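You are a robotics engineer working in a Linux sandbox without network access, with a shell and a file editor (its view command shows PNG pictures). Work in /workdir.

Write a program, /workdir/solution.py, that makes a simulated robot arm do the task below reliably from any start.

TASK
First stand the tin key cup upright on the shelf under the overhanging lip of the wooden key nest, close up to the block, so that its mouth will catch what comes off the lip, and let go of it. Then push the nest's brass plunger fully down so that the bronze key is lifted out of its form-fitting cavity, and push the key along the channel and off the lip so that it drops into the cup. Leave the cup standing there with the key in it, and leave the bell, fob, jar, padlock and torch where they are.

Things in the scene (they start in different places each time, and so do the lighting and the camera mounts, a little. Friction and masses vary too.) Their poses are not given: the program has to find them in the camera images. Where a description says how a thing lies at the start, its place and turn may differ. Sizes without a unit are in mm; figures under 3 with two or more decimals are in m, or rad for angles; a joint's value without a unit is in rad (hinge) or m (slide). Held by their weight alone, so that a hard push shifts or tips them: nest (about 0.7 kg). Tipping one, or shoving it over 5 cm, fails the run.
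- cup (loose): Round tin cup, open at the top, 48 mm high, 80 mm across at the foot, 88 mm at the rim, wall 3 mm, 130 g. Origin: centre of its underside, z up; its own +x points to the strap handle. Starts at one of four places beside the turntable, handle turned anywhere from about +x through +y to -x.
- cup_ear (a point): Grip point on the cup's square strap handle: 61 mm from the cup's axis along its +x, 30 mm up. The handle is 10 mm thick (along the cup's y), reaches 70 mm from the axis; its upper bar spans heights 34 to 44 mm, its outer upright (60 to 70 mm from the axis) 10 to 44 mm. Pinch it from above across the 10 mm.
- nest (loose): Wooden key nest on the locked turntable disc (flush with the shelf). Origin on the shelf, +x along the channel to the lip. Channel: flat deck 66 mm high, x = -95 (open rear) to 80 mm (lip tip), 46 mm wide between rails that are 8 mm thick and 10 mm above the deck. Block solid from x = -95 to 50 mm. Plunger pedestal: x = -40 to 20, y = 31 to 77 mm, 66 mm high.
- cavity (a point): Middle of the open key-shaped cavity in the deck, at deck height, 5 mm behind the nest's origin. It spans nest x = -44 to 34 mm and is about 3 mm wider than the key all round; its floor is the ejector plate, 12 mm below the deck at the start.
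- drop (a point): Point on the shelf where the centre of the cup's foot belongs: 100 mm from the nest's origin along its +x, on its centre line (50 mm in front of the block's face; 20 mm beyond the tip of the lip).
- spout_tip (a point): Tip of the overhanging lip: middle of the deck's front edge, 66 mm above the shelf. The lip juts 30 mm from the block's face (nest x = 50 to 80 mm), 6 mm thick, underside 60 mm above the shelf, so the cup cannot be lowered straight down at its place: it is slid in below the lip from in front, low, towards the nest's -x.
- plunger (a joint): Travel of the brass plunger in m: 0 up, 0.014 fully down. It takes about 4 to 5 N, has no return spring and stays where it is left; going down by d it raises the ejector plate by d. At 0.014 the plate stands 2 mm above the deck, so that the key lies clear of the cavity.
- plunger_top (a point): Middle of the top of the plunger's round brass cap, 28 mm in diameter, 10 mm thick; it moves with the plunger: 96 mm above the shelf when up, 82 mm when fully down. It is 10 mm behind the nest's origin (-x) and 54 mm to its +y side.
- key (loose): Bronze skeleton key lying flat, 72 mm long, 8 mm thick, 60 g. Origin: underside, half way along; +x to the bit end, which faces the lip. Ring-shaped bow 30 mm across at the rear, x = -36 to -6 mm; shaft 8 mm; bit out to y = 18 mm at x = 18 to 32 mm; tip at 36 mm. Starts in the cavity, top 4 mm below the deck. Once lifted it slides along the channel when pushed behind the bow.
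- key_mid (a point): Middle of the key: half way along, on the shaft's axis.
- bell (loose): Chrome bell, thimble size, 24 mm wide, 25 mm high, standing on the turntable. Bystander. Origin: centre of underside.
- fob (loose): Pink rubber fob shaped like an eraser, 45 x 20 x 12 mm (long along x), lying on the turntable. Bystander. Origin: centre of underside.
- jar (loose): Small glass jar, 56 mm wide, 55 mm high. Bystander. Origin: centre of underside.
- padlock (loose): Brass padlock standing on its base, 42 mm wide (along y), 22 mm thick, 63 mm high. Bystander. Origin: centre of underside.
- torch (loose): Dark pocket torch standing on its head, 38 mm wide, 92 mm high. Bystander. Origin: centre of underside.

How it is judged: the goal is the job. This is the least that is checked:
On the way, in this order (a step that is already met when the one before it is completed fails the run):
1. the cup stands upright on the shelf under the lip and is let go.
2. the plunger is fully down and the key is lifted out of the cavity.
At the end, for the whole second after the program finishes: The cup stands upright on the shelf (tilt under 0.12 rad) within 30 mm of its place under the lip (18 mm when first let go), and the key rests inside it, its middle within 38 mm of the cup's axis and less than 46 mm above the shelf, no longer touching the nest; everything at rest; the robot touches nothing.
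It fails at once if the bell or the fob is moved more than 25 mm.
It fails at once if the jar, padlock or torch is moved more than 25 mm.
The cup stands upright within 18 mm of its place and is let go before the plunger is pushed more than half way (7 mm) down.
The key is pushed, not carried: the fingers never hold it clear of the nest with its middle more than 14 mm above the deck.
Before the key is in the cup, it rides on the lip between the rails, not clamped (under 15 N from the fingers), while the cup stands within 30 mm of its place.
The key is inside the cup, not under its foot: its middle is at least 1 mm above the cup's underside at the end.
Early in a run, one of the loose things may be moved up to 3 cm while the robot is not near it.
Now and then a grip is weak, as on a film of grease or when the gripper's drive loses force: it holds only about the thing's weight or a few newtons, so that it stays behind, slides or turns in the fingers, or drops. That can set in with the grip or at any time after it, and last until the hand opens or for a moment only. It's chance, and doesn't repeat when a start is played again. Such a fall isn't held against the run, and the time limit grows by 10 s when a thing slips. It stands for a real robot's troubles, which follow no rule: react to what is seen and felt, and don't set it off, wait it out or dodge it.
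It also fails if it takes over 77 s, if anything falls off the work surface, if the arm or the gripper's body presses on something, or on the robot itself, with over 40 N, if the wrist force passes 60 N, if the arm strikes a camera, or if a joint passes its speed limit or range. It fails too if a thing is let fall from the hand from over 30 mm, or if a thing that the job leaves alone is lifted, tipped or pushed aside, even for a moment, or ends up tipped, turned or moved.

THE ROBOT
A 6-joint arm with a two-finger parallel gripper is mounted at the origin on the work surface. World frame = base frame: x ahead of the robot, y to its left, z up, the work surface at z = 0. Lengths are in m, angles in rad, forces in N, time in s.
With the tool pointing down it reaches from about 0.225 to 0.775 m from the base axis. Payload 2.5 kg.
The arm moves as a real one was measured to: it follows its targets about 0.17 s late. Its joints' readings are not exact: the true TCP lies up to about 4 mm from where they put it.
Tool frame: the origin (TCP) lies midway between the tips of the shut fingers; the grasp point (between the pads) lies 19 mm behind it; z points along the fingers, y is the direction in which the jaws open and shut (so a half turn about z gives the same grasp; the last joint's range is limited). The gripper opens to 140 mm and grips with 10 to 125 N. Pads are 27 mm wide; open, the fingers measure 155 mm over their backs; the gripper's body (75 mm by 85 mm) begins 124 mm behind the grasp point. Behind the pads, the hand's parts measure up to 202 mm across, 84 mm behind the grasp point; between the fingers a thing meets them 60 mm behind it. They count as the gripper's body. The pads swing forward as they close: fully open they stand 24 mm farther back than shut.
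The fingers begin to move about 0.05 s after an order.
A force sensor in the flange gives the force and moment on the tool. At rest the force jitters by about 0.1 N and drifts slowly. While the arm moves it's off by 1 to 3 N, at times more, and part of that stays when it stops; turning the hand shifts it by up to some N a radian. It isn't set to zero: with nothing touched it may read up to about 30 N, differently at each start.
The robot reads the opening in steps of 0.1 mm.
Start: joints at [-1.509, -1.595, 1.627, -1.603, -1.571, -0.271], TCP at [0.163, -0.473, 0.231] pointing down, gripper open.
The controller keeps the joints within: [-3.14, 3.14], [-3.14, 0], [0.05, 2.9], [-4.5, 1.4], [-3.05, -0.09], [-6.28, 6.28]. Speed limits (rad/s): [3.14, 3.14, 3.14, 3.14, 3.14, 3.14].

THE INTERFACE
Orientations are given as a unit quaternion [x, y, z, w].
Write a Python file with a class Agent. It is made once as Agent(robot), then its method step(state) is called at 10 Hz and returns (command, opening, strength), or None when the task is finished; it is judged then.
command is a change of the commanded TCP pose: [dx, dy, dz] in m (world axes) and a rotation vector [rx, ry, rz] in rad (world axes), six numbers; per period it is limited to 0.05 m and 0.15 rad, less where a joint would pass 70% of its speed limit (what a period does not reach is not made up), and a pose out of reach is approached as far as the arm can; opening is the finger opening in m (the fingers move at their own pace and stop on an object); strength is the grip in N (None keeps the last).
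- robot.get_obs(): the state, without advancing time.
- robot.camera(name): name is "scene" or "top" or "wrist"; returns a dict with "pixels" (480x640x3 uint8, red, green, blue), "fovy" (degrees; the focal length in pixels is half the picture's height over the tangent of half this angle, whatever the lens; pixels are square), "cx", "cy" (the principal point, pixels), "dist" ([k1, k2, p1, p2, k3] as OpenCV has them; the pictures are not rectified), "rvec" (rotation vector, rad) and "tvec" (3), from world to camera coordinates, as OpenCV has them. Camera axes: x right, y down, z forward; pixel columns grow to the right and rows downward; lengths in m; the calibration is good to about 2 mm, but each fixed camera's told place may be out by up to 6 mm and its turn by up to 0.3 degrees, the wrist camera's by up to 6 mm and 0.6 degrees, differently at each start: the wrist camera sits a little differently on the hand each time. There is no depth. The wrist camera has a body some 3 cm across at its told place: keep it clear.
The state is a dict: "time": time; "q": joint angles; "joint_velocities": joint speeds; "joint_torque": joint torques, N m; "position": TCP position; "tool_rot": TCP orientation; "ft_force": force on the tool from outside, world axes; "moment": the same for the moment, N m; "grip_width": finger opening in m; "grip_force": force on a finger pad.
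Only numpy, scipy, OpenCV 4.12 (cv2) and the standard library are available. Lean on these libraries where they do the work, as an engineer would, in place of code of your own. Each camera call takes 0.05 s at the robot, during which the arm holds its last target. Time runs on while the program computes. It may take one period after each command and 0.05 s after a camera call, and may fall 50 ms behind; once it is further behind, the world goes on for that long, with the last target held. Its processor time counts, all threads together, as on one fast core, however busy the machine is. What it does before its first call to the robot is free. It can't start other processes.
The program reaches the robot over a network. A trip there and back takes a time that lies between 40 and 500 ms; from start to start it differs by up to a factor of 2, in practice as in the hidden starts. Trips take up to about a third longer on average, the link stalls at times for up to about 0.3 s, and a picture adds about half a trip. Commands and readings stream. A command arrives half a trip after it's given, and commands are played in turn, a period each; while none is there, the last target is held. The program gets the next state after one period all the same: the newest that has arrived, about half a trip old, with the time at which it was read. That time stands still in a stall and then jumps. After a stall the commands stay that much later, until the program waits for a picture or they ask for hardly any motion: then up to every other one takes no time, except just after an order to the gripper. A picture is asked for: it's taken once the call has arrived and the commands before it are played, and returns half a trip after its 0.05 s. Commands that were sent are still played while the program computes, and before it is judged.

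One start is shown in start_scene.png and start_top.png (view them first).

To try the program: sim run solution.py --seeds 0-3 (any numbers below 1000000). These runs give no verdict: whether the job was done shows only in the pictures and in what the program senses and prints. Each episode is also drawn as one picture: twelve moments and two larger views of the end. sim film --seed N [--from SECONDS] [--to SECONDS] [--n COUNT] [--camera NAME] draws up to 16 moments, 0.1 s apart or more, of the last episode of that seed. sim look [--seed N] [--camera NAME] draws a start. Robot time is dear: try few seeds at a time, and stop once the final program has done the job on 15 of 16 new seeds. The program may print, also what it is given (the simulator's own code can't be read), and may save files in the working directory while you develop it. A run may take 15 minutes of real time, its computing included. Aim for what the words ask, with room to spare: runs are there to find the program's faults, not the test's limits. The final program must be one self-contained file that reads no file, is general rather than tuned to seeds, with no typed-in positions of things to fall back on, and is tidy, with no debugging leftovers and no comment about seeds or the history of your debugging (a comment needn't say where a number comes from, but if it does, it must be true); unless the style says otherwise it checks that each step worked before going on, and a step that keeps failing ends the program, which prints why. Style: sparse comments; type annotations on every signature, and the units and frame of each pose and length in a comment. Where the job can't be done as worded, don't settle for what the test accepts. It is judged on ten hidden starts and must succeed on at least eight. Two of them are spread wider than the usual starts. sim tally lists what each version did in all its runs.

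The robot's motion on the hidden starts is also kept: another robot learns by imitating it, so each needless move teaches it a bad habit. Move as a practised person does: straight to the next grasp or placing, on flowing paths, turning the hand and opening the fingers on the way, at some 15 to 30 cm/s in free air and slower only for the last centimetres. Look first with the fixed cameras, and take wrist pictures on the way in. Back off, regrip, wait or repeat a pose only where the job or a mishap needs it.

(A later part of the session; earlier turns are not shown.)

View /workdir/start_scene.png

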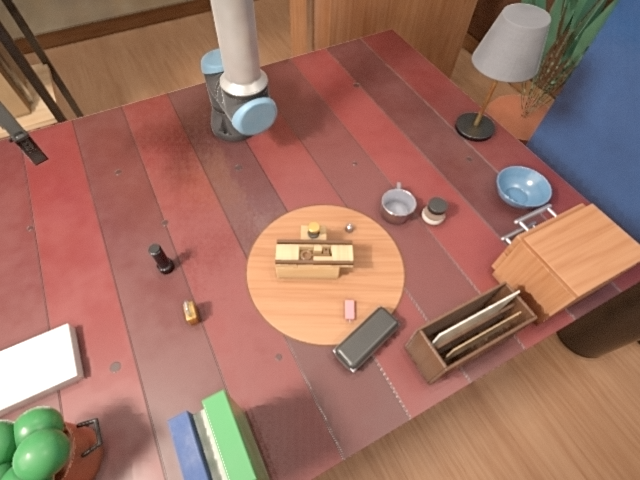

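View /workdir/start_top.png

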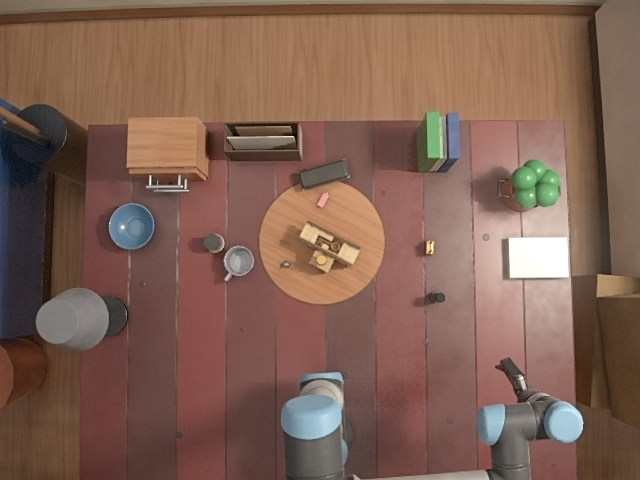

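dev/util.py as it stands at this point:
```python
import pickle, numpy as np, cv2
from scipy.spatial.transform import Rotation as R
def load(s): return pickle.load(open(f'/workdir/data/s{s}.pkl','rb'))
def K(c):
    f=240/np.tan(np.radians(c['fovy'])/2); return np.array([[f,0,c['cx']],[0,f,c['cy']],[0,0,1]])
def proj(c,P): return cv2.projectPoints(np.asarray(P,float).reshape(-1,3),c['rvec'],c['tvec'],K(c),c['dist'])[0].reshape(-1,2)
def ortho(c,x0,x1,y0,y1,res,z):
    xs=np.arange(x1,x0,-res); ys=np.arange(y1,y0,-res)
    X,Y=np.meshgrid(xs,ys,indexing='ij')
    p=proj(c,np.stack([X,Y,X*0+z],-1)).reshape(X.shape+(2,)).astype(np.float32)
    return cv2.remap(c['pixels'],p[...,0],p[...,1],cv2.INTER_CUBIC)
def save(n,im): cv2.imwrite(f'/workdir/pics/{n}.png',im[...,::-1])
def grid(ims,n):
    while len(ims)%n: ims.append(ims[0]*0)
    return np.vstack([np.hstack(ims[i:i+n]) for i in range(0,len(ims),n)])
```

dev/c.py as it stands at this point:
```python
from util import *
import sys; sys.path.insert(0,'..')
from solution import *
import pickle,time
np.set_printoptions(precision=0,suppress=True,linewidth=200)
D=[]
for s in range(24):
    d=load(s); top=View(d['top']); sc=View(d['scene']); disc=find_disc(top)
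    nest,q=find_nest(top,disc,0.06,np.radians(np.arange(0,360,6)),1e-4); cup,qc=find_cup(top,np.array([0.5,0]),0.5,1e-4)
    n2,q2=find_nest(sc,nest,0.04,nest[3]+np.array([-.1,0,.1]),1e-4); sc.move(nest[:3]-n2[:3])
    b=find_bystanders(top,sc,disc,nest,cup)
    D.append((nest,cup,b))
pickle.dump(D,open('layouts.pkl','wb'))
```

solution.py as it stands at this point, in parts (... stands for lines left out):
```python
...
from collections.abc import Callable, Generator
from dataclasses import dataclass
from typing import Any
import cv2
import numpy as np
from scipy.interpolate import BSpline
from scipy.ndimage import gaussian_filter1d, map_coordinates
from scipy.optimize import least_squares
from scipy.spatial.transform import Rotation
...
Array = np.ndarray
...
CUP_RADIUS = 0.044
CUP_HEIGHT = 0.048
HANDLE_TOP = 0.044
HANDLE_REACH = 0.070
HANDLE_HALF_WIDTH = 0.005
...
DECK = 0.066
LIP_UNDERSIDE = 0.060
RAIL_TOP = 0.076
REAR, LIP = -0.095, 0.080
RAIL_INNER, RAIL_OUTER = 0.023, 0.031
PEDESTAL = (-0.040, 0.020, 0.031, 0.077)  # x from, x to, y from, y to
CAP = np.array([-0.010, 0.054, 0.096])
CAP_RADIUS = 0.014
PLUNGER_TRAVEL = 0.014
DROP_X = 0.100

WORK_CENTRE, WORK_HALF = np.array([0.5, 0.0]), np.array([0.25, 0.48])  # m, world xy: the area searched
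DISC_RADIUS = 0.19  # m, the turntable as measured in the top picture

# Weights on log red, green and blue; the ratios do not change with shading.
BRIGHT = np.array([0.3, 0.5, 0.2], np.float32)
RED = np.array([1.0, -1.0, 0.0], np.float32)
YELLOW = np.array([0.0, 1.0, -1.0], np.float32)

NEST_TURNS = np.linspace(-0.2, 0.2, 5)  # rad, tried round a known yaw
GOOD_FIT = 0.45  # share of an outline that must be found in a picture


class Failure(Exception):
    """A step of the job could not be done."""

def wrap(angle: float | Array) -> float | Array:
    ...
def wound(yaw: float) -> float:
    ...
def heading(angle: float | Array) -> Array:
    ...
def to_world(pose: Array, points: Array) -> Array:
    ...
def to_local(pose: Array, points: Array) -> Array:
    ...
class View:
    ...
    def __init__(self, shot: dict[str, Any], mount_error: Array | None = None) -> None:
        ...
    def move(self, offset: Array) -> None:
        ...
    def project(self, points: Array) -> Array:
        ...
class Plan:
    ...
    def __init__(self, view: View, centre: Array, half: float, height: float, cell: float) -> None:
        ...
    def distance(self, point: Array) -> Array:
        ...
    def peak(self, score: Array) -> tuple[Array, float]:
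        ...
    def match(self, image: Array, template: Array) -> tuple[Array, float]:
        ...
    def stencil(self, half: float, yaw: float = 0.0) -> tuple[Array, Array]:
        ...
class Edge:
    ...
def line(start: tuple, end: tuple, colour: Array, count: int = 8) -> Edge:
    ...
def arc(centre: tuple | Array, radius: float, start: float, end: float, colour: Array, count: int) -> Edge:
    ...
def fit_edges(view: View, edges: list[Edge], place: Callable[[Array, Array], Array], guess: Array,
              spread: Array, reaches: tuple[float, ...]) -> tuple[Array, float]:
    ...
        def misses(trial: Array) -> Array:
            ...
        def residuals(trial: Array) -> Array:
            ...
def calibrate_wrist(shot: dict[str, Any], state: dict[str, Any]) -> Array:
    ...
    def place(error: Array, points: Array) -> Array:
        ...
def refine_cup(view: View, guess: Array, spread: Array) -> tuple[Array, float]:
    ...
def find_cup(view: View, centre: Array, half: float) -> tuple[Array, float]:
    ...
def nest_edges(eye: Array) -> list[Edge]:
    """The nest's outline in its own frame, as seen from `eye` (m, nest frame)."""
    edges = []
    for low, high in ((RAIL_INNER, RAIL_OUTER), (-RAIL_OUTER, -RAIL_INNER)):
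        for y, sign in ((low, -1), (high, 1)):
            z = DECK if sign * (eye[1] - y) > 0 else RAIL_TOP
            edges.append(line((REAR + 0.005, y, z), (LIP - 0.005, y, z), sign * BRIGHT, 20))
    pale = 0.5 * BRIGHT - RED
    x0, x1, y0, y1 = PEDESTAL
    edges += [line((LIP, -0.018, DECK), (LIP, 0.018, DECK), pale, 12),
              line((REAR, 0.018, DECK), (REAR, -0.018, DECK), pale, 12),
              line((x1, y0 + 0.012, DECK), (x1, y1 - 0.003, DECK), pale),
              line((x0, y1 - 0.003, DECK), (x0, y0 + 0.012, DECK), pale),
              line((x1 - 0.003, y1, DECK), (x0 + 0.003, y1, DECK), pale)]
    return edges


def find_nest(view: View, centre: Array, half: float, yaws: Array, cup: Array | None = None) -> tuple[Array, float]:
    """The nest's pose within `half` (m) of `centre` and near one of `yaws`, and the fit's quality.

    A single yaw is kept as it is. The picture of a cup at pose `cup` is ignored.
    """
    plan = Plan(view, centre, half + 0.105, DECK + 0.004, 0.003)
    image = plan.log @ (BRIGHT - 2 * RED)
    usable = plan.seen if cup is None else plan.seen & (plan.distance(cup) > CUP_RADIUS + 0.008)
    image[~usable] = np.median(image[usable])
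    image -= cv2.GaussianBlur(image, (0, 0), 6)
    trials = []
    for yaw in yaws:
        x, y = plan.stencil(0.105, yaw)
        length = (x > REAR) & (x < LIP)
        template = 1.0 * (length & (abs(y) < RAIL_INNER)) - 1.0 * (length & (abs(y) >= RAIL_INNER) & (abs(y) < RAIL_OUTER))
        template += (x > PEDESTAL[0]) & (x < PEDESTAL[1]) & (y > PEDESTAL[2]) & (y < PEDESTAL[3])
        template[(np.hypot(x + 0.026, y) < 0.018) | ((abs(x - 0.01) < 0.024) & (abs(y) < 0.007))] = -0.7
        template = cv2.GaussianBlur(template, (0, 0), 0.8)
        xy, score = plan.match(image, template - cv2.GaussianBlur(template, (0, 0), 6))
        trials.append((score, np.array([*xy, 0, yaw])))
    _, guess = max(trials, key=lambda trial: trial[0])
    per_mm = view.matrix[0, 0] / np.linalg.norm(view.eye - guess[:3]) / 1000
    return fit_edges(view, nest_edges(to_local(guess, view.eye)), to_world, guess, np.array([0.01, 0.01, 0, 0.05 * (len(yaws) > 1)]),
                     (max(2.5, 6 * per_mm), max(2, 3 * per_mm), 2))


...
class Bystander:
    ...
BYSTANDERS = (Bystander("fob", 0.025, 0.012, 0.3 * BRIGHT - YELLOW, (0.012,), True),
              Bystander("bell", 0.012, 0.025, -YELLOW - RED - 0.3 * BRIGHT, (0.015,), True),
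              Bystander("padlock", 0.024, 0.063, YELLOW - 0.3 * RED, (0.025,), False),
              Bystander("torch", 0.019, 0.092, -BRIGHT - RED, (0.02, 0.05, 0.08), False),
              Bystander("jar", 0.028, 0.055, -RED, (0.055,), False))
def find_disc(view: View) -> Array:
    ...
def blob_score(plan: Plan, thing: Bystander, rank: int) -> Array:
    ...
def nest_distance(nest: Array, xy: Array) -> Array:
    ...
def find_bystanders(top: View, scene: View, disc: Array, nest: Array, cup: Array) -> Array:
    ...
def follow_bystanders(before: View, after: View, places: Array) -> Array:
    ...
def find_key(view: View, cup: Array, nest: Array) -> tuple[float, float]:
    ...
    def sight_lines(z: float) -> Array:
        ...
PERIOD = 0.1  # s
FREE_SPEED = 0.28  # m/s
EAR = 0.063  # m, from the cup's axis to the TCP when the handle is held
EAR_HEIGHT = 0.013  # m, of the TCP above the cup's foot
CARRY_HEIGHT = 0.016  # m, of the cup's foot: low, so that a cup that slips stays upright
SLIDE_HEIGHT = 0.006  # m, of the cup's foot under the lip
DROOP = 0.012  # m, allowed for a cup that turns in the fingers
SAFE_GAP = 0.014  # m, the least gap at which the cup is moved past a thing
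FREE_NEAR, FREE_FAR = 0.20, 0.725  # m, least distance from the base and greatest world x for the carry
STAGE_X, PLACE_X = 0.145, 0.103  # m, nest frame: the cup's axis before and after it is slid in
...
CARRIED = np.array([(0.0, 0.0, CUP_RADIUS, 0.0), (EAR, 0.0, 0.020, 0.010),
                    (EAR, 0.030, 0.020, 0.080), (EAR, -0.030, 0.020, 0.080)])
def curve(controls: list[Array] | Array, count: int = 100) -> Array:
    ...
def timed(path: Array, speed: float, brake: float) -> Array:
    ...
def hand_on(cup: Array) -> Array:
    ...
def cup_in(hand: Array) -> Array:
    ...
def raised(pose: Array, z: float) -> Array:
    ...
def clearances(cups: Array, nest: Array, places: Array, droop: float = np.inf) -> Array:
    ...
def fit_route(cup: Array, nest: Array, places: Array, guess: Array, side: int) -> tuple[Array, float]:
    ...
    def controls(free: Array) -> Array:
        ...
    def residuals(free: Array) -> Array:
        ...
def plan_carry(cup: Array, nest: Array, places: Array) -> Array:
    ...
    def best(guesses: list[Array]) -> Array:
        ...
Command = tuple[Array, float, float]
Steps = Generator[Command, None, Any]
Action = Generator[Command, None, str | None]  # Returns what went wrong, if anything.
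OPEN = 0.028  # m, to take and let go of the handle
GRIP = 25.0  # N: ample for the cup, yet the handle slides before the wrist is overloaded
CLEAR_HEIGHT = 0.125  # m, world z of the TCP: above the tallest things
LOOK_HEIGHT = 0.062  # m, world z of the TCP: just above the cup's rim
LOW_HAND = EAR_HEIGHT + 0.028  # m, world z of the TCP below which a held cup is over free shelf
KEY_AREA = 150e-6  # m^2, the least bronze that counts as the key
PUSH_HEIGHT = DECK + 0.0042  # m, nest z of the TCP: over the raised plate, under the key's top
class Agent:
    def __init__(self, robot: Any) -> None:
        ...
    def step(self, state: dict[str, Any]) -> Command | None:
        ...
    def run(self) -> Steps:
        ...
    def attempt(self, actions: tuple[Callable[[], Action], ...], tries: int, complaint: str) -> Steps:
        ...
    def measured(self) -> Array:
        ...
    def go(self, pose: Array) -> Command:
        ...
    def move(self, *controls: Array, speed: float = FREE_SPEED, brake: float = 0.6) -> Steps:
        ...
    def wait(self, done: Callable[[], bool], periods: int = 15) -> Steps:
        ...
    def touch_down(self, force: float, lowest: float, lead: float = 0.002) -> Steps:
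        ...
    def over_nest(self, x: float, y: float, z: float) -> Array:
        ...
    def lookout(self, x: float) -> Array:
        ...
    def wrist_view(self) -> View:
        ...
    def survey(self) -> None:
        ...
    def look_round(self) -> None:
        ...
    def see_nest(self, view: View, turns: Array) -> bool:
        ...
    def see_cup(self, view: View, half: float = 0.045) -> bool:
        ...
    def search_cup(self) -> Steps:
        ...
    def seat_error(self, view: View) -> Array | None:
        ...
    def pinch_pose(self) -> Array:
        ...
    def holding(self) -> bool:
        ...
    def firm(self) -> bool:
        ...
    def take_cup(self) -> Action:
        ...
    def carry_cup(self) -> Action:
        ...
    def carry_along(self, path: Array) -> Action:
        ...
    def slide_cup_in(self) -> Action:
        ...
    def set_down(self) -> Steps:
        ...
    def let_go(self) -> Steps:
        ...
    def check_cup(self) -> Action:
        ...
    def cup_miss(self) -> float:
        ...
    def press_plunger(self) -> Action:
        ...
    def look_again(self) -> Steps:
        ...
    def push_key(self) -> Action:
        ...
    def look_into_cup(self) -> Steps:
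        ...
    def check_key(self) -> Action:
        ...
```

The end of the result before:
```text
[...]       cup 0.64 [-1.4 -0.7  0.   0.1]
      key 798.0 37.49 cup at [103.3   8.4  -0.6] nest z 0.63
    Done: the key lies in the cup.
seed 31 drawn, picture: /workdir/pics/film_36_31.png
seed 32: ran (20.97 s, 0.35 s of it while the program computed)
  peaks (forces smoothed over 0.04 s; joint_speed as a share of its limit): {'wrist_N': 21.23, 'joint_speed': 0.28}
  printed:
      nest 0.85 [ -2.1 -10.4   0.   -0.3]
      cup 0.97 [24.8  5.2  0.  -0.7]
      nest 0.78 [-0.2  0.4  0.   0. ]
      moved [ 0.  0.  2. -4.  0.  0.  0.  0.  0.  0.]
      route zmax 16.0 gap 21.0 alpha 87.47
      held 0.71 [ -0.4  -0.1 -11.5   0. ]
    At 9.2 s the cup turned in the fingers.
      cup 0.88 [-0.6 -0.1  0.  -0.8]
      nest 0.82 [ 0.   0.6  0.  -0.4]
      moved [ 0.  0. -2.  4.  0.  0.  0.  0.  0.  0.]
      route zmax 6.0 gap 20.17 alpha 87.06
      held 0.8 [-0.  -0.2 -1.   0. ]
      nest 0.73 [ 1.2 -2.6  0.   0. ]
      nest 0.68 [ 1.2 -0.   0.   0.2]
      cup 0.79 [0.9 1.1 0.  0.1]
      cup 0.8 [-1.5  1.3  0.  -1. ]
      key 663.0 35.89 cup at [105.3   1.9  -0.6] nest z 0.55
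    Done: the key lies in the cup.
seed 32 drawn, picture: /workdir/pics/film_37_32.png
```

```bash
cd /workdir/dev; cat > r.py <<'E'
from util import *
import sys; sys.path.insert(0,'..')
from solution import *
ims=[]
for s in sys.argv[1:]:
    L=pickle.load(open(f'../data/log{s}.pkl','rb')); pics=L['pics']
    t=[c for n,i,c in pics if n=='top'][0]
    im=ortho(t,0.2,0.84,-0.48,0.48,0.0015,0.03); im=np.pad(im,((0,480-len(im)),(0,0),(0,0)))[:,:640].copy()
    P=lambda p:(int((0.48-p[1])/.0015),int((0.84-p[0])/.0015))
    for st,h in list(zip(L['states'],L['targets']))[::2]:
        if abs(st['grip_width']-.009)<.002 and st['grip_force']>5:
            c=cup_in(h[:4]); col=(0,255,0) if c[2]<.025 else (255,255,0) if c[2]<.06 else (255,0,255)
            cv2.circle(im,P(c),29,col,1); cv2.line(im,P(c),P(h),col,1)
    w=[c['pixels'] for n,i,c in pics if n=='wrist']
    ims+=[im,w[2],w[-3]]
save('o1',grid(ims,3))
E
python3 r.py 11 30 31
```

View /workdir/pics/o1.png

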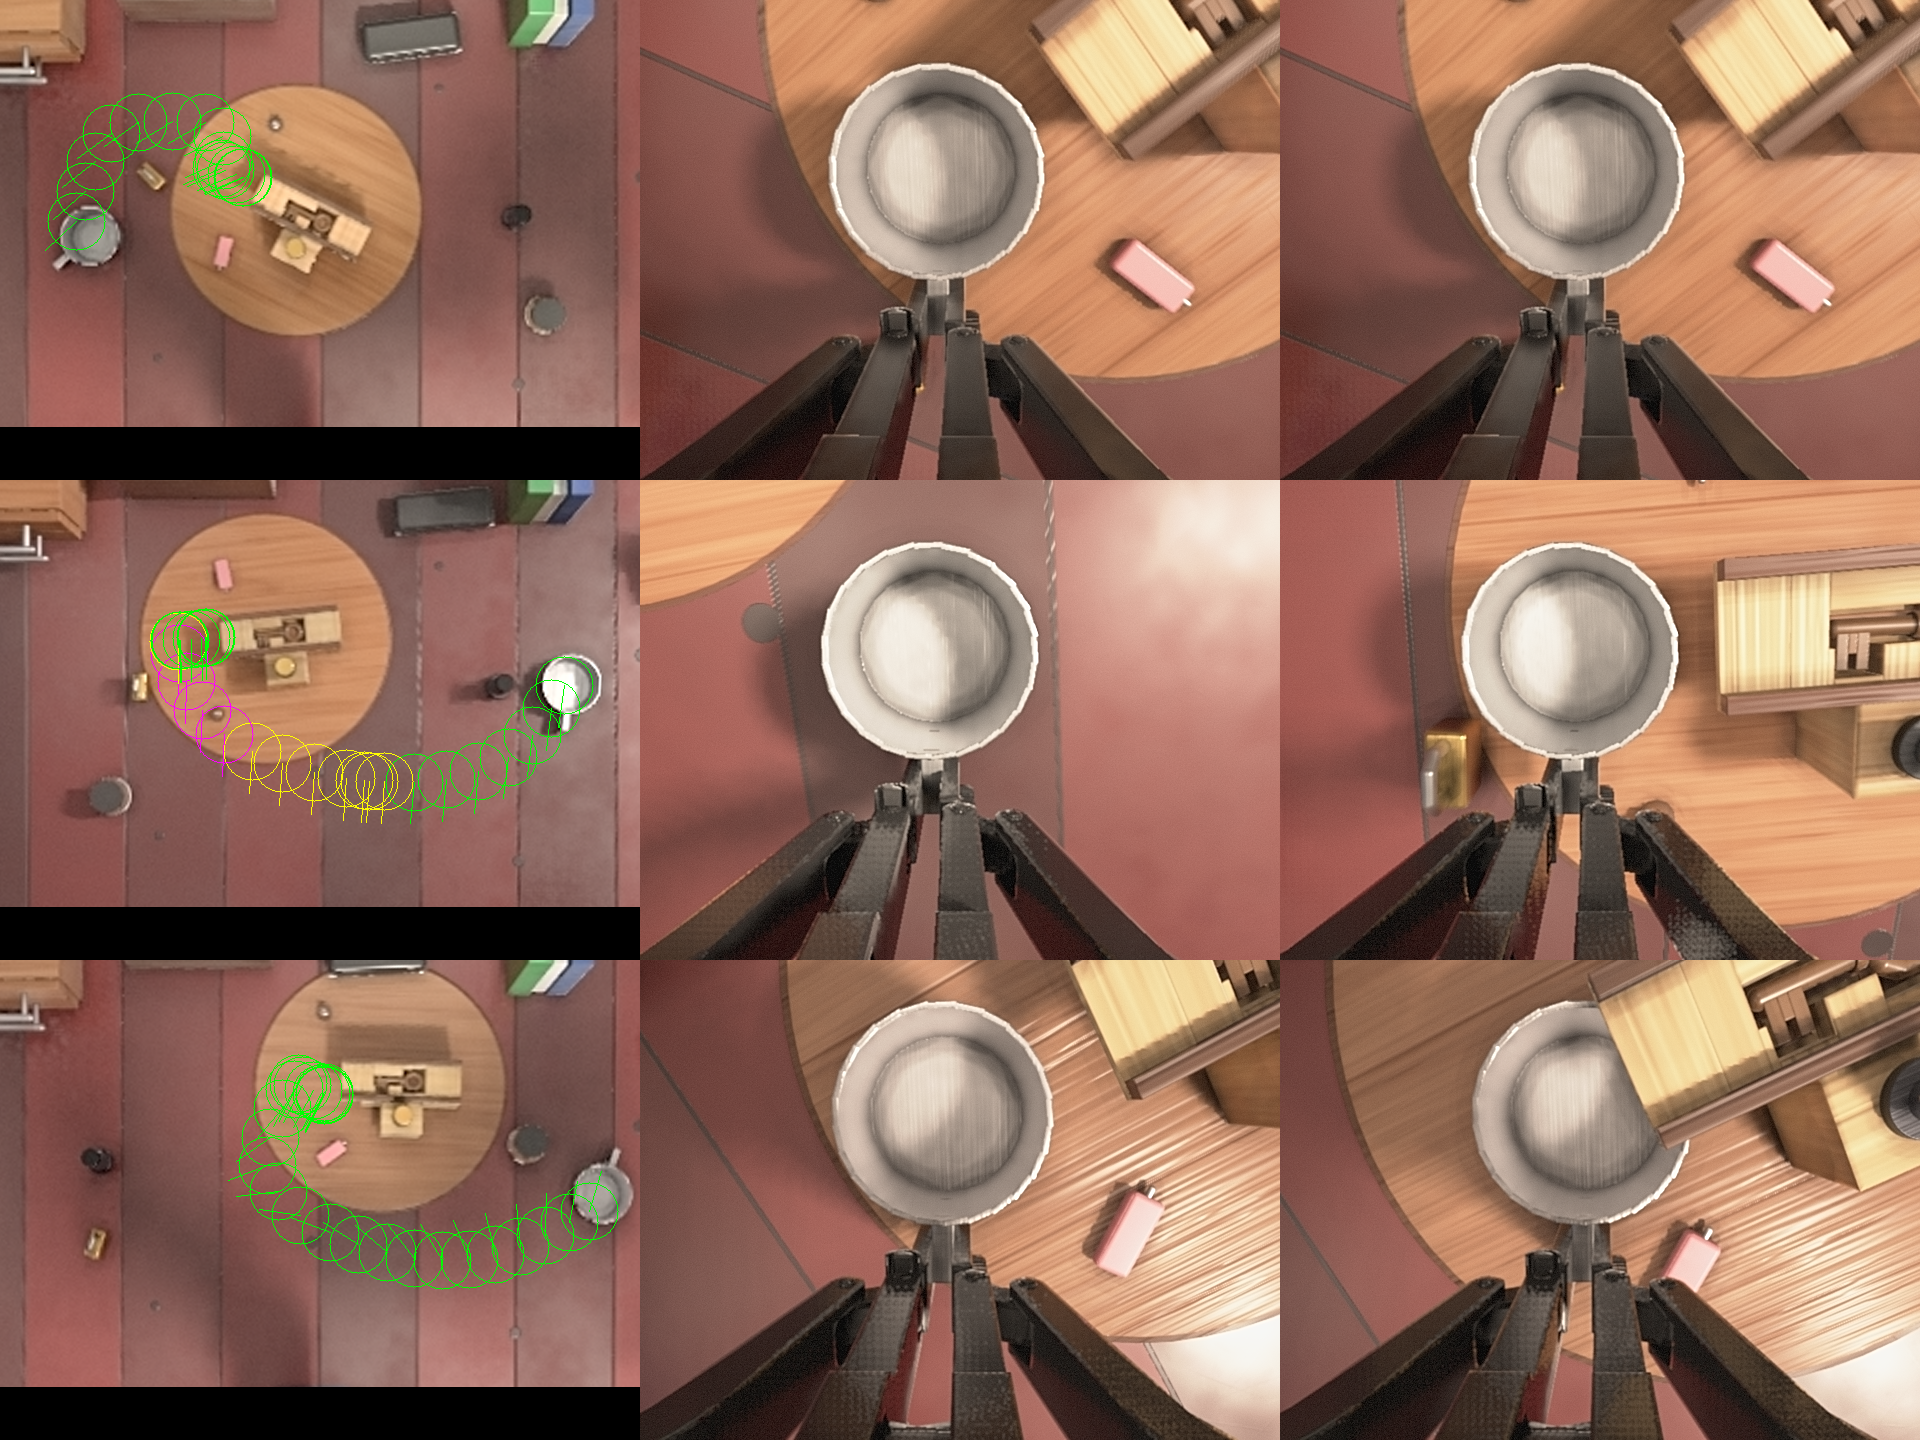

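```bash
cd /workdir/dev; cat > n.py <<'E'
from util import *
import sys,glob,os; sys.path.insert(0,'..')
from solution import *
import solution
np.set_printoptions(precision=1,suppress=True,linewidth=200)
rng=np.random.default_rng(0); ims=[]
for f in sorted(glob.glob('../data/log[0-9]*.pkl')):
    L=pickle.load(open(f,'rb')); pics=L['pics']
    w=[(i,c) for n,i,c in pics if n=='wrist']; e=calibrate_wrist(w[0][1],L['states'][0])
    top=View([c for n,i,c in pics if n=='top'][0]); nest,qt=find_nest(top,find_disc(top),0.07,np.radians(np.arange(0,360,6)))
    sc=View([c for n,i,c in pics if n=='scene'][-1]); n2,qs=find_nest(sc,nest,.04,nest[3]+NEST_TURNS)
    over=View(w[-2][1],e); cup,_=find_cup(over,to_world(n2,np.array([.1,0,0]))[:2],.04)
    true,q0=find_nest(over,n2,.04,n2[3]+NEST_TURNS,cup)
    for i,c in w[1:-2]:
        h=L['targets'][i-2]; cp=cup_in(h[:4])
        if h[4]>0 or np.linalg.norm(to_local(true,cp[:3])[:2]-[.13,0])>.05: continue
        v=View(c,e); out=[]
        for k in range(8):
            g=true.copy(); g[3]=n2[3]; g[:2]+=rng.uniform(-1,1,2)*(.006 if k<4 else .025)
            n,q=find_nest(v,g,.04,g[3:],cp); out.append([*(to_local(true,n[:3])[:2]*1e3),q])
        out=np.array(out)
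        bad=[fit_edges(v,nest_edges(to_local(true,v.eye)),to_world,true+[*(.018*heading(a)),0,0],np.array([.01,.01,0,0]),(15,7,2))[1] for a in true[3]+np.arange(4)*np.pi/2]
        print(os.path.basename(f),f'q {qt:.2f} {qs:.2f} {q0:.2f}','err',np.median(out[:,:2],0),'max',np.abs(out[:,:2]).max(),'q %.2f'%out[:,2].min(),'wrong',np.array(bad)*100)
        p=Plan(v,to_world(true,np.array([.06,0,0])),.1,.07,.001)
        g=lambda x,a,b: np.repeat(np.clip((x-a)/(b-a)*255,0,255).astype(np.uint8)[...,None],3,2)
        ims+=[np.clip(np.exp(p.log)-8,0,255).astype(np.uint8),g(-p.log@RED,-.55,-.05),g(p.log@(BRIGHT-2*RED),3.3,5.5)]
save('o1',grid(ims[:45],9))
E
OMP_NUM_THREADS=1 python3 n.py
```

View /workdir/pics/o1.png

```text
log1.pkl q 0.78 0.92 0.70 err [1.4 1. ] max 1.3720208331975126 q 0.57 wrong [41.7 41.5 67.6 34.8]
log1.pkl q 0.78 0.92 0.70 err [-0.4  1.6] max 1.6556678555009101 q 0.52 wrong [31.1 44.  51.6 23.9]
log11.pkl q 0.73 0.80 0.63 err [0.6 0.3] max 2.274652684154865 q 0.62 wrong [47.1 55.6 53.8 33.3]
log15.pkl q 0.84 0.95 0.59 err [-0.3  1.9] max 5.444335953969566 q 0.56 wrong [32.  29.4 92.3 53.1]
log19.pkl q 0.88 0.84 0.75 err [-0.6  6. ] max 5.988805225755311 q 0.72 wrong [36.7 36.7 68.  45.2]
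log19.pkl q 0.88 0.84 0.75 err [-0.8  0.3] max 2.1851487297649554 q 0.64 wrong [35.1 37.5 60.  35.7]
log21.pkl q 0.88 0.89 0.50 err [-0.4  0.3] max 0.3865616337878077 q 0.59 wrong [48.5 34.5 39.5 30.2]
log30.pkl q 0.93 0.88 0.70 err [1.  0.9] max 0.9739918993029228 q 0.61 wrong [43.2 38.7 71.2 45.9]
log31.pkl q 0.76 0.91 0.69 err [0.3 2.5] max 11.281461287866168 q 0.57 wrong [33.3 35.5 55.  33.3]
log31.pkl q 0.76 0.91 0.69 err [0.5 4. ] max 9.239913418911664 q 0.51 wrong [34.9 37.9 57.9 31.8]
log32.pkl q 0.86 0.81 0.68 err [-0.6  0.7] max 0.7544638581147252 q 0.73 wrong [55.9 36.  51.6 43.9]
log32.pkl q 0.86 0.81 0.68 err [-0.9  1.2] max 1.7198032495305815 q 0.72 wrong [50.9 31.2 43.3 50. ]
log4.pkl q 0.90 0.73 0.78 err [-0.7 -1.4] max 6.296043507062405 q 0.68 wrong [39.  52.  43.5 38.7]
log4.pkl q 0.90 0.73 0.78 err [-0.8 -2. ] max 5.871604939048688 q 0.77 wrong [50.  47.6 20.  41.4]
```

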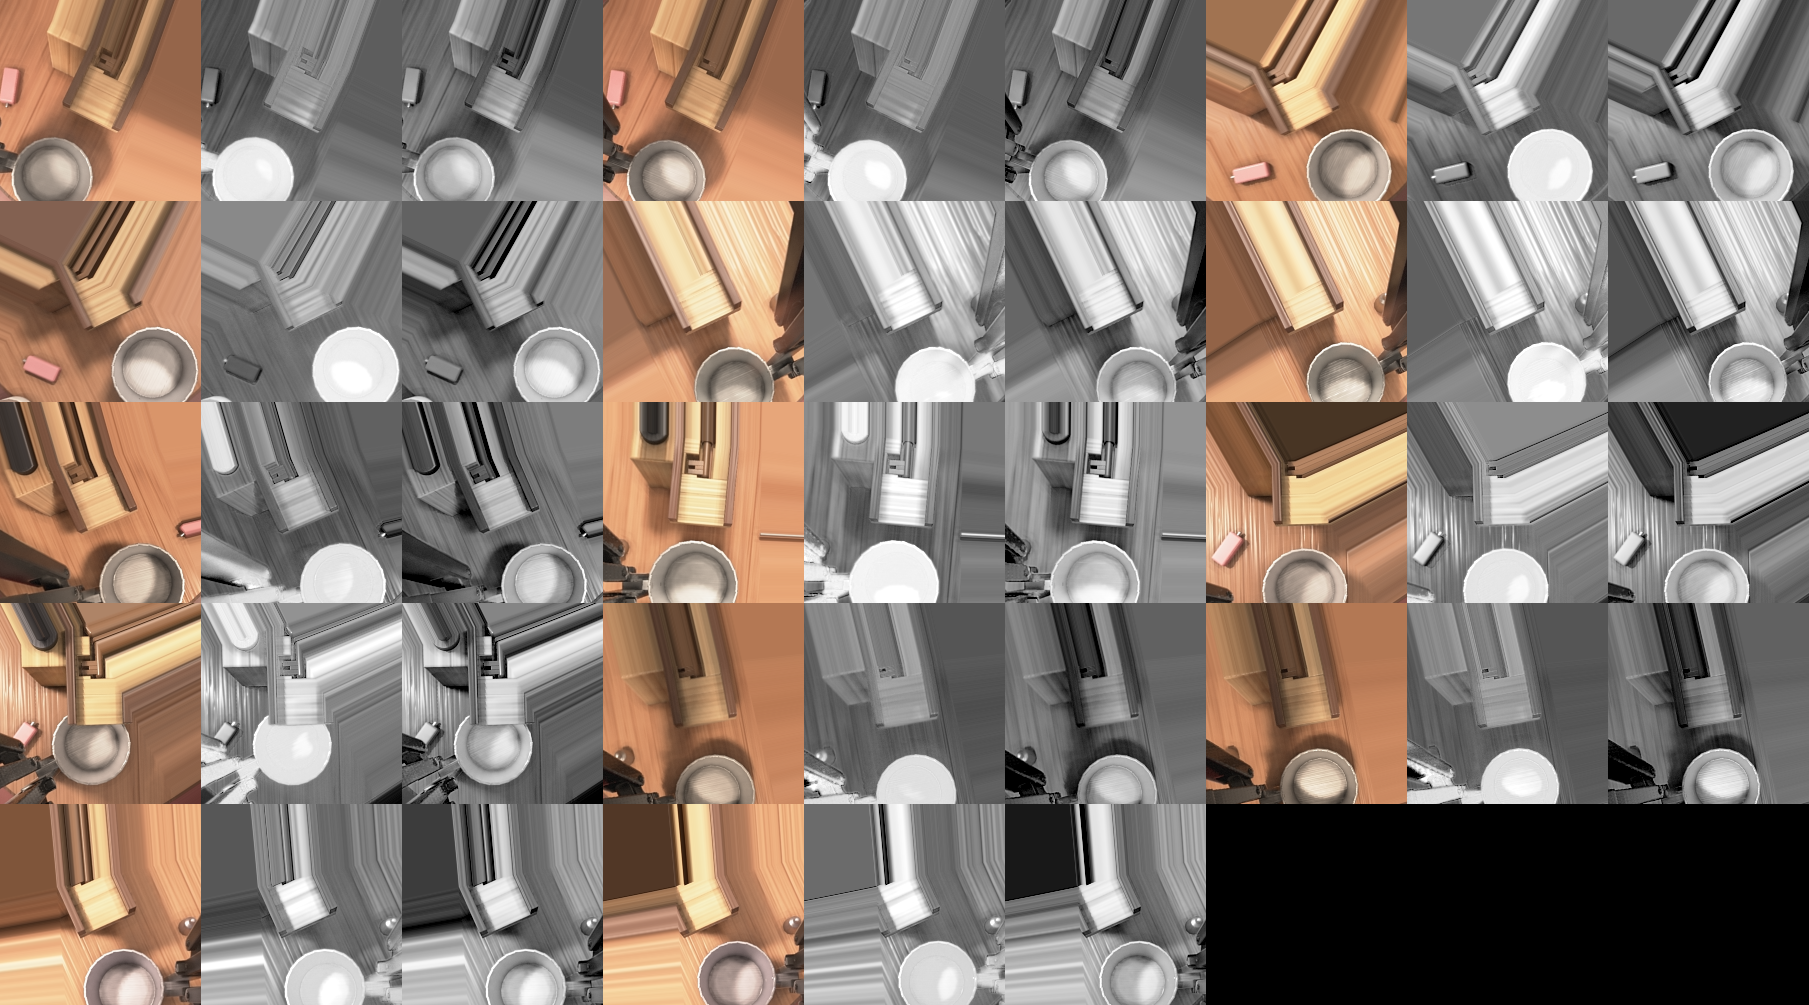

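```bash
cd /workdir; cp solution.py dev/v1.py; python3 - <<'E'
s=open('solution.py').read()
def rep(a,b):
    global s
    assert s.count(a)==1,a
    s=s.replace(a,b)
rep("YELLOW = np.array([0.0, 1.0, -1.0], np.float32)\n","YELLOW = np.array([0.0, 1.0, -1.0], np.float32)\nPALE_WOOD = YELLOW - RED + 0.4 * BRIGHT\n")
rep("image = plan.log @ (BRIGHT - 2 * RED)","image = plan.log @ PALE_WOOD")
rep("    pale = 0.5 * BRIGHT - RED\n","")
s=s.replace(", pale, ",", PALE_WOOD, ").replace(", pale)",", PALE_WOOD)")
rep("sign * BRIGHT, 20))","sign * (PALE_WOOD if abs(y) == RAIL_INNER else 0.6 * BRIGHT), 24))")
rep("(max(2.5, 6 * per_mm), max(2, 3 * per_mm), 2))","(max(2.5, 5 * per_mm), max(2.5, 3 * per_mm), max(2.5, 2 * per_mm)))")
rep("- 1.0 * (length & (abs(y) >= RAIL_INNER)","- 0.5 * (length & (abs(y) >= RAIL_INNER)")
rep("(abs(y) < 0.007))] = -0.7","(abs(y) < 0.007))] = 0")
open('solution.py','w').write(s)
E
cd dev; sed -i 's/g(-p.log@RED,-.55,-.05)/g(p.log@PALE_WOOD,1.6,2.6)/; s/(15,7,2)/(13,8,5)/' n.py;  OMP_NUM_THREADS=1 python3 n.py
cat > c.py <<'E'
from util import *
import sys; sys.path.insert(0,'..')
from solution import *
import pickle,time
old=pickle.load(open('layouts.pkl','rb'))
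for s in range(24):
    d=load(s); top=View(d['top']); sc=View(d['scene']); disc=find_disc(top)
    nest,q=find_nest(top,disc,0.07,np.radians(np.arange(0,360,6)))
    n2,q2=find_nest(sc,nest,0.03,nest[3]+NEST_TURNS)
    print(s,f'{q:.2f} {q2:.2f}',np.round((nest-old[s][0])*[1e3,1e3,0,57],1),round((n2-nest)[3]*57,1),end=' | ')
E
python3 c.py
```

```text
log1.pkl q 0.78 0.90 0.59 err [0.3 0.2] max 1.2222336899602992 q 0.43 wrong [24.3 21.7 28.9 23.5]
log1.pkl q 0.78 0.90 0.59 err [-1.3  1.2] max 1.2764248192656078 q 0.38 wrong [21.5 32.7 30.6 21.3]
log11.pkl q 0.70 0.73 0.63 err [ 0.5 -2.5] max 2.5575213257384664 q 0.62 wrong [24.6 41.5 11.1 27.8]
log15.pkl q 0.82 0.90 0.69 err [-0.4  4.9] max 5.051506291364009 q 0.62 wrong [27.1 28.2 59.3 32.4]
log19.pkl q 0.88 0.85 0.69 err [0.3 0.2] max 6.216251654153517 q 0.54 wrong [20.9 31.2 26.1 34.3]
log19.pkl q 0.88 0.85 0.69 err [0.1 0.5] max 3.008471325520369 q 0.57 wrong [12.5 35.7 10.  35.5]
log21.pkl q 0.87 0.85 0.46 err [-0.2  0.2] max 1.6179159498322015 q 0.53 wrong [38.7 23.4 34.8 32.8]
log30.pkl q 0.90 0.81 0.65 err [0.9 0.9] max 0.9408845973953868 q 0.53 wrong [37.3 22.9 30.9 35.3]
log31.pkl q 0.71 0.83 0.58 err [ 0.3 -6.5] max 6.47044968891802 q 0.69 wrong [22.7 25.7 27.3 30.8]
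log31.pkl q 0.71 0.83 0.58 err [0.6 0.6] max 3.902710718292951 q 0.45 wrong [27.5 21.5 34.1 25.5]
log32.pkl q 0.83 0.81 0.60 err [-0.6  0.8] max 0.85887673008648 q 0.49 wrong [40.3 21.4 37.1 23.9]
log32.pkl q 0.83 0.81 0.60 err [0.  1.2] max 1.2177145210481026 q 0.60 wrong [31.7 18.9 31.2 27.3]
log4.pkl q 0.88 0.62 0.64 err [-0.6  0. ] max 6.435003312845664 q 0.64 wrong [32.6 31.  34.6 21.2]
log4.pkl q 0.88 0.62 0.64 err [-0.7 -2.1] max 2.075580131189148 q 0.83 wrong [39.5 34.8 25.  26.5]
0 0.83 0.81 [ 0.1  0.1 -0.  -0.2] -0.2 | 1 0.78 0.81 [ 0.2  0.1 -0.   0.1] -0.1 | 2 0.89 0.82 [ 0.2  0.1 -0.  -0. ] -0.6 | 3 0.81 0.89 [ 0.1  0.1 -0.  -0. ] 0.2 | 4 0.88 0.71 [ 0.1 -0.1 -0.   0. ] 0.6 | 5 0.86 0.80 [ 0.2 -0.  -0.  -0. ] 0.1 | 6 0.76 0.69 [-0.1  0.1 -0.   0. ] -0.0 | 7 0.88 0.88 [ 0.3 -0.  -0.   0.1] -0.4 | 8 0.78 0.83 [ 0. -0. -0. -0.] 0.4 | 9 0.93 0.76 [ 0.1  0.  -0.   0. ] -0.0 | 10 0.85 0.64 [ 0.   0.1 -0.   0.1] -0.5 | 11 0.70 0.77 [ 0.1 -0.  -0.   0.1] -0.1 | 12 0.83 0.87 [ 0.2  0.1 -0.   0. ] 0.2 | 13 0.83 0.73 [ 0.1 -0.1 -0.  -0. ] -0.5 | 14 0.82 0.92 [ 0.3  0.1 -0.  -0. ] 0.2 | 15 0.82 0.92 [ 0.1 -0.  -0.  -0.3] 0.3 | 16 0.89 0.80 [ 0.1 -0.  -0.   0. ] 0.2 | 17 0.74 0.67 [ 0.2 -0.1 -0.   0. ] -0.0 | 18 0.85 0.63 [ 0.  -0.1  0.  -0. ] -0.1 | 19 0.88 0.88 [ 0.1 -0.  -0.   0. ] 0.1 | 20 0.72 0.74 [ 0.3  0.1 -0.  -0.1] -0.2 | 21 0.87 0.84 [ 0.  -0.  -0.  -0.1] -0.1 | 22 0.85 0.88 [ 0.1  0.1 -0.  -0.1] 0.9 | 23 0.88 0.94 [ 0.6 -0.3 -0.  -0.2] 0.7 |
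```

```bash
cd /workdir/dev; cat > z.py <<'E'
from util import *
import sys,glob,os; sys.path.insert(0,'..')
from solution import *
ims=[]
for s,k in ((21,-2),(1,-2),(31,2),(15,2),(19,2),(1,4)):
    L=pickle.load(open(f'../data/log{s}.pkl','rb')); pics=L['pics']
    w=[c for n,i,c in pics if n=='wrist']; e=calibrate_wrist(w[0],L['states'][0])
    top=View([c for n,i,c in pics if n=='top'][0]); nest,qt=find_nest(top,find_disc(top),0.07,np.radians(np.arange(0,360,6)))
    true,q0=find_nest(View(w[-2],e),nest,.04,nest[3]+NEST_TURNS)
    v=View(w[k],e); z=3 if k==-2 else 4
    im=cv2.resize(w[k]['pixels'],None,fx=z,fy=z,interpolation=cv2.INTER_CUBIC)
    for ed in nest_edges(to_local(true,v.eye)):
        for u in v.project(to_world(true,ed.points)): cv2.circle(im,tuple(int(a*z+z/2) for a in u),2,(0,0,255),-1)
    c=v.project(to_world(true,np.array([[0.0 if k==-2 else .06,0.01,.066]])))[0]*z
    x=int(np.clip(c[0]-480,0,im.shape[1]-960)); y=int(np.clip(c[1]-320,0,im.shape[0]-640)); ims.append(im[y:y+640,x:x+960])
save('o1',grid(ims,2))
E
python3 z.py
```

View /workdir/pics/o1.png

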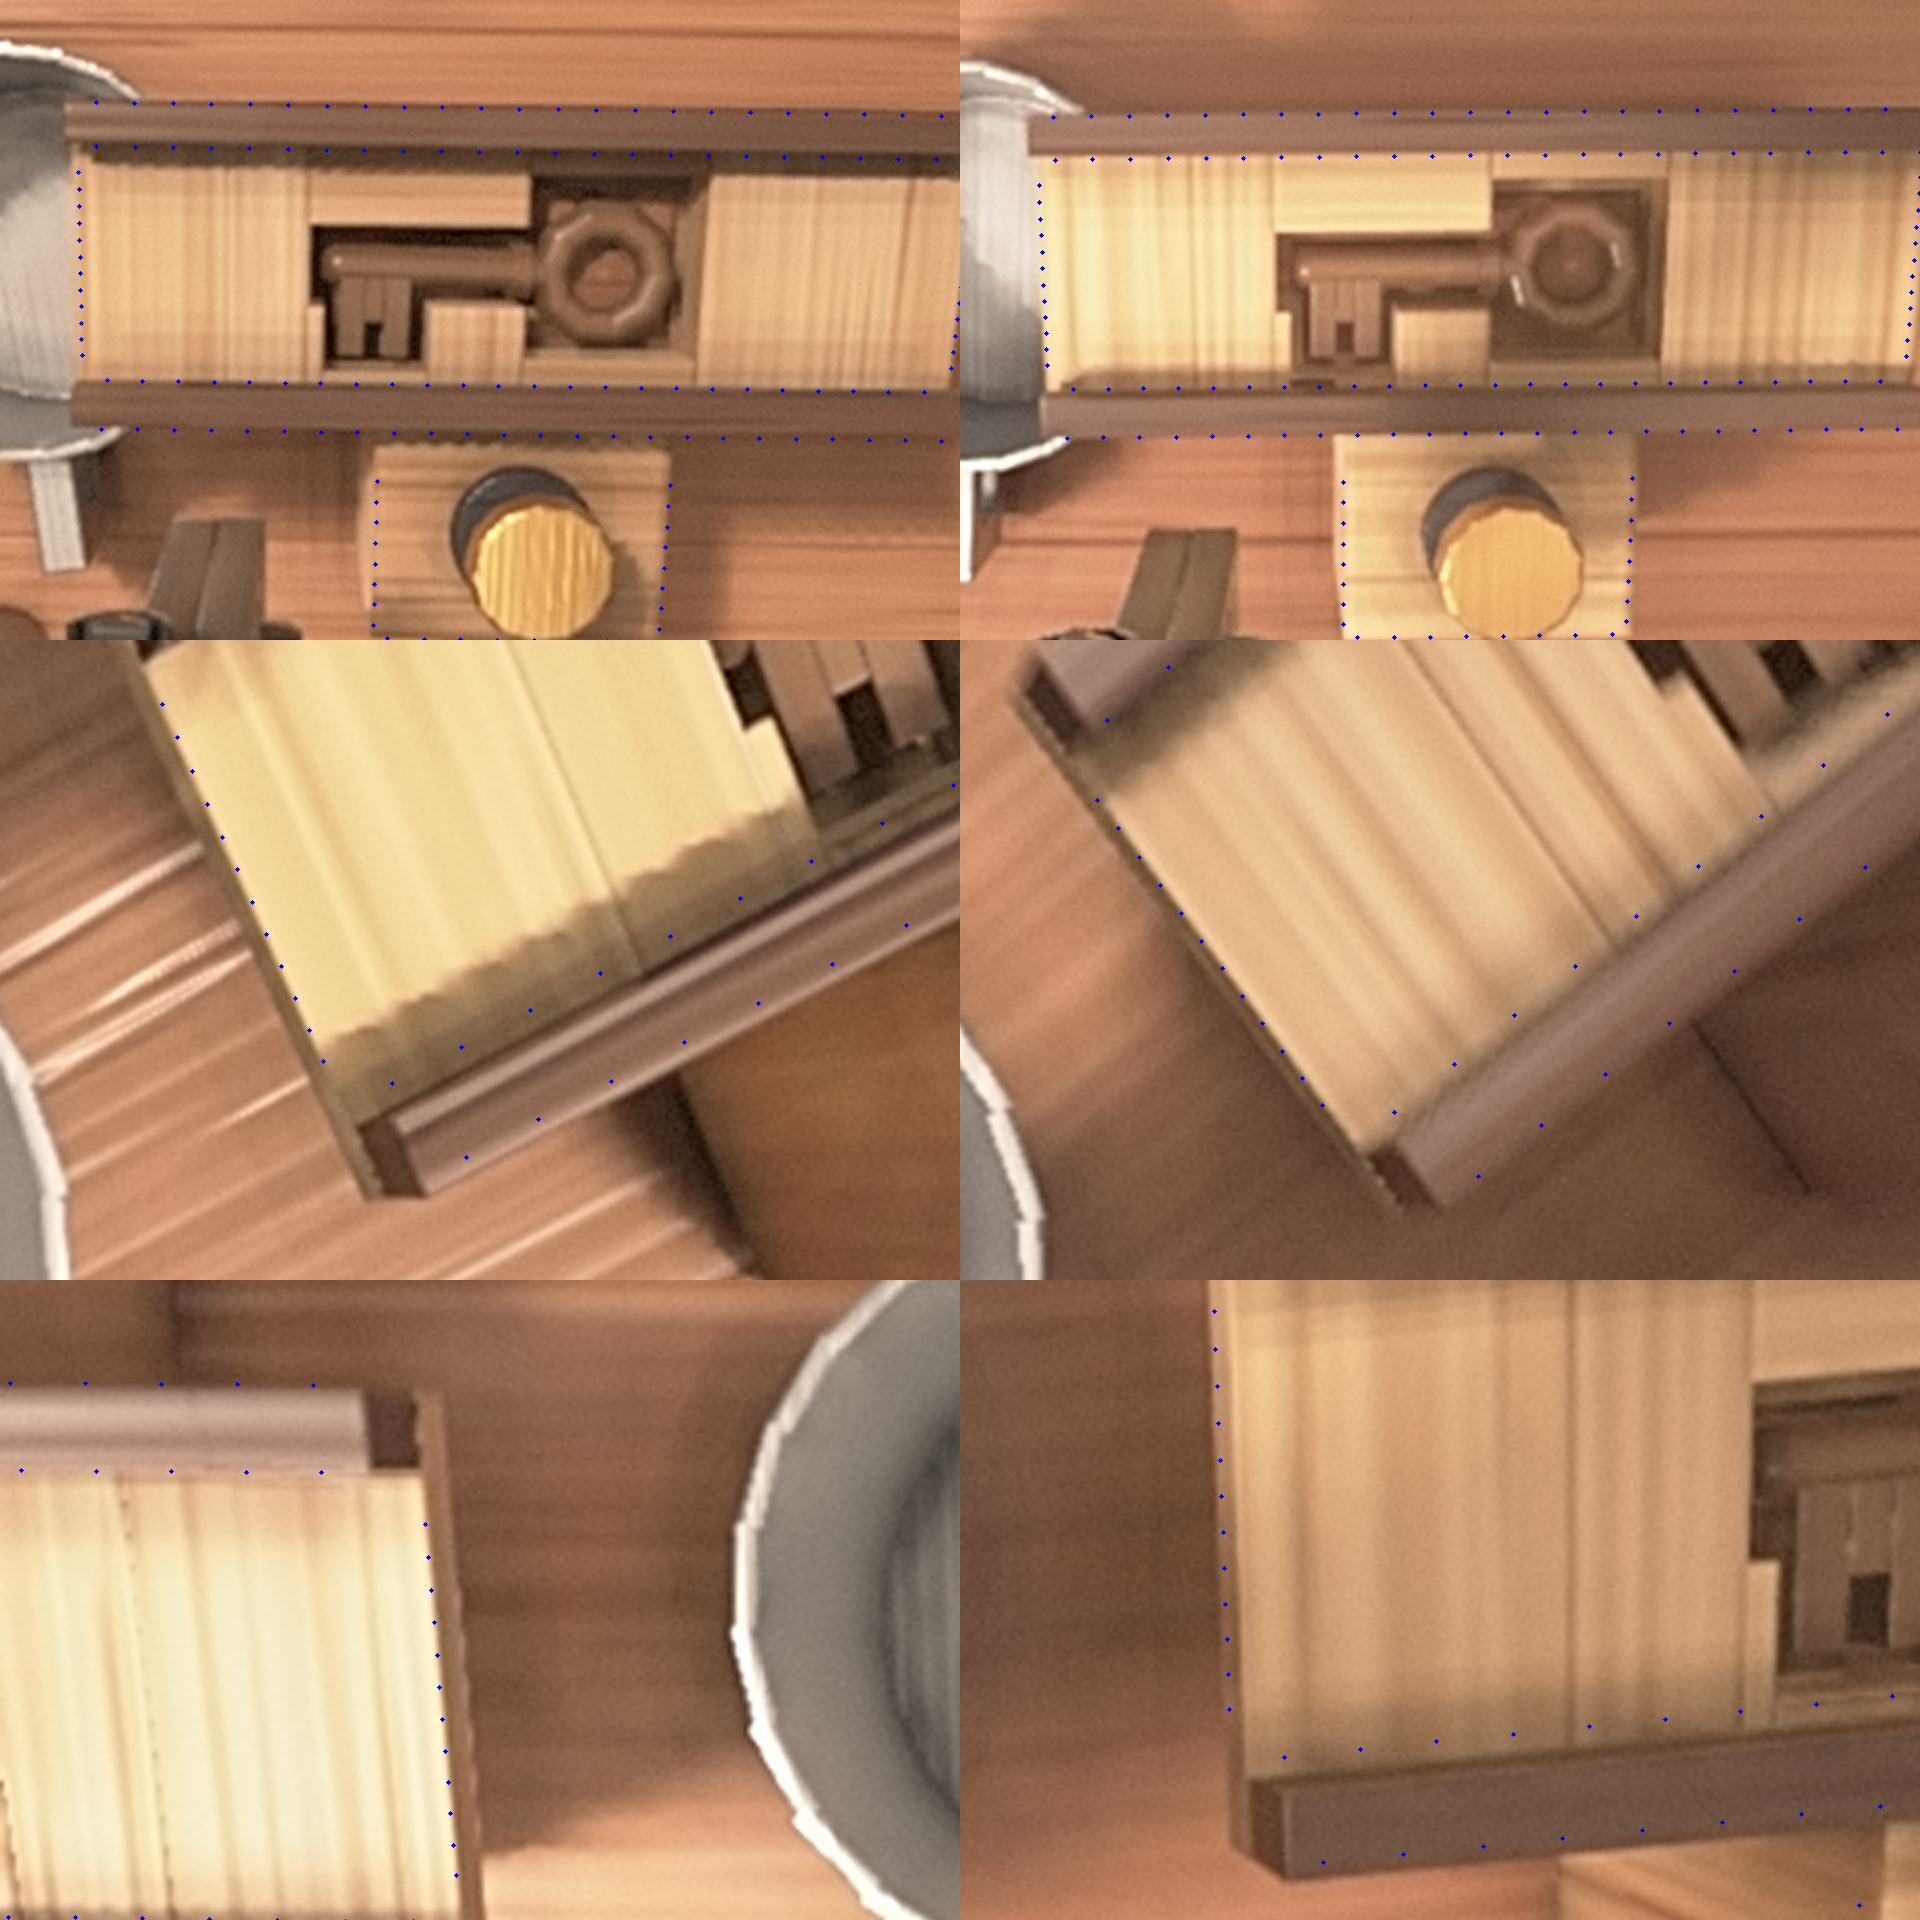

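```bash
cd /workdir; python3 - <<'E'
s=open('solution.py').read()
def rep(a,b):
    global s
    assert s.count(a)==1,a
    s=s.replace(a,b)
rep("PALE_WOOD = YELLOW - RED + 0.4 * BRIGHT\n","PALE_WOOD = YELLOW - RED + 0.2 * BRIGHT  # The deck, against the turntable or the cup.\nNOT_RAIL = YELLOW + 0.15 * BRIGHT  # Any wood, lit or shaded, against the rails.\n")
rep("sign * (PALE_WOOD if abs(y) == RAIL_INNER else 0.6 * BRIGHT), 24))","sign * NOT_RAIL, 24))")
open('solution.py','w').write(s)
E
cd dev; OMP_NUM_THREADS=1 python3 n.py;python3 c.py
```

```text
log1.pkl q 0.56 0.92 0.57 err [0.9 1.3] max 1.6422194354562185 q 0.43 wrong [25.3 11.7 26.3 24.4]
log1.pkl q 0.56 0.92 0.57 err [0.9 1.5] max 1.6794977746214312 q 0.45 wrong [25.4 18.2 28.6 23.4]
log11.pkl q 0.60 0.82 0.56 err [ 0.7 -0.5] max 0.7778035407467117 q 0.46 wrong [22.  15.4 22.2 34.2]
log15.pkl q 0.62 0.76 0.68 err [0.  1.7] max 1.7111199487911968 q 0.69 wrong [20.4 21.1 55.6 25.7]
log19.pkl q 0.53 0.71 0.77 err [-0.3 -2. ] max 1.973889996384921 q 0.78 wrong [34.9 30.3 30.4 31.4]
log19.pkl q 0.53 0.71 0.77 err [-0.5 -1.4] max 2.4848747777173275 q 0.73 wrong [32.5 39.3 30.  31. ]
log21.pkl q 0.52 0.76 0.47 err [-0.1 -0.2] max 0.26565044534705196 q 0.49 wrong [33.8 13.8 28.3 24.1]
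log30.pkl q 0.56 0.78 0.62 err [0.9 1.8] max 1.8525344444352583 q 0.59 wrong [31.3 22.9 34.5 26.2]
log31.pkl q 0.72 0.72 0.70 err [0.5 0.9] max 0.8811310330860327 q 0.55 wrong [22.7 17.1 27.3 39.3]
log31.pkl q 0.72 0.72 0.70 err [0.8 0.3] max 0.847074272103908 q 0.50 wrong [26.1 18.8 25.  22.4]
log32.pkl q 0.51 0.66 0.57 err [0.6 0.5] max 0.6241723619635351 q 0.43 wrong [13.6 11.1 11.8 18.9]
log32.pkl q 0.51 0.66 0.57 err [1.  1.1] max 1.1825358272992028 q 0.36 wrong [17.2 20.4 15.6 24. ]
log4.pkl q 0.60 0.85 0.80 err [-0.7  0.1] max 1.854829995436222 q 0.50 wrong [27.7 33.3 26.9 26.5]
log4.pkl q 0.60 0.85 0.80 err [-0.8 -1.6] max 1.6035072831856552 q 0.62 wrong [16.7 34.8 15.  26.5]
0 0.70 0.82 [-6.2  3.6 -0.  -0.5] 0.1 | 1 0.56 0.97 [ 0.3 -0.8 -0.  -5. ] 5.0 | 2 0.60 0.81 [ 5.5 -1.5 -0.  -0.6] 0.3 | 3 0.56 0.67 [ 5.4  0.8 -0.   0.8] -0.2 | 4 0.60 0.83 [-4.3  1.7 -0.  -0.3] 0.8 | 5 0.67 0.90 [-7.2  1.4 -0.  -0.3] 0.3 | 6 0.51 0.74 [-2.2  0.8 -0.   1.7] -1.4 | 7 0.72 0.60 [ 5.5 -1.5 -0.   0.4] -1.0 | 8 0.58 0.73 [-5.1 -1.6 -0.  -0.2] 1.0 | 9 0.56 0.80 [ 6.4  1.6 -0.  -0.1] 0.5 | 10 0.69 0.85 [-5.6  1.7 -0.  -0.3] 0.0 | 11 0.61 0.84 [-1.7  1.1 -0.   1.9] -1.6 | 12 0.69 0.80 [ 3.1 -0.8 -0.  -0.1] -0.2 | 13 0.43 0.85 [-1.4  1.9 -0.   3.6] -4.0 | 14 0.67 0.33 [ 4.3  1.3 -0.  -0.7] 1.3 | 15 0.62 0.78 [ 2.9 -1.2 -0.   0.2] 0.2 | 16 0.53 0.76 [ 5.   0.4 -0.   1.7] -1.7 | 17 0.48 0.85 [-1.8 -0.8 -0.  -1.5] 1.6 | 18 0.69 0.62 [-3.4  1.2  0.  -1.1] 0.9 | 19 0.53 0.70 [ 4.1 -1.8 -0.   0.1] 0.2 | 20 0.64 0.85 [-3.7  0.1 -0.   0.3] -0.4 | 21 0.52 0.75 [ 3.5 -1.1 -0.   0.7] -0.5 | 22 0.78 0.75 [ 4.7  1.  -0.   0.1] 0.2 | 23 0.84 0.76 [ 5.7 -2.4 -0.   0.3] 0.2 |
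```

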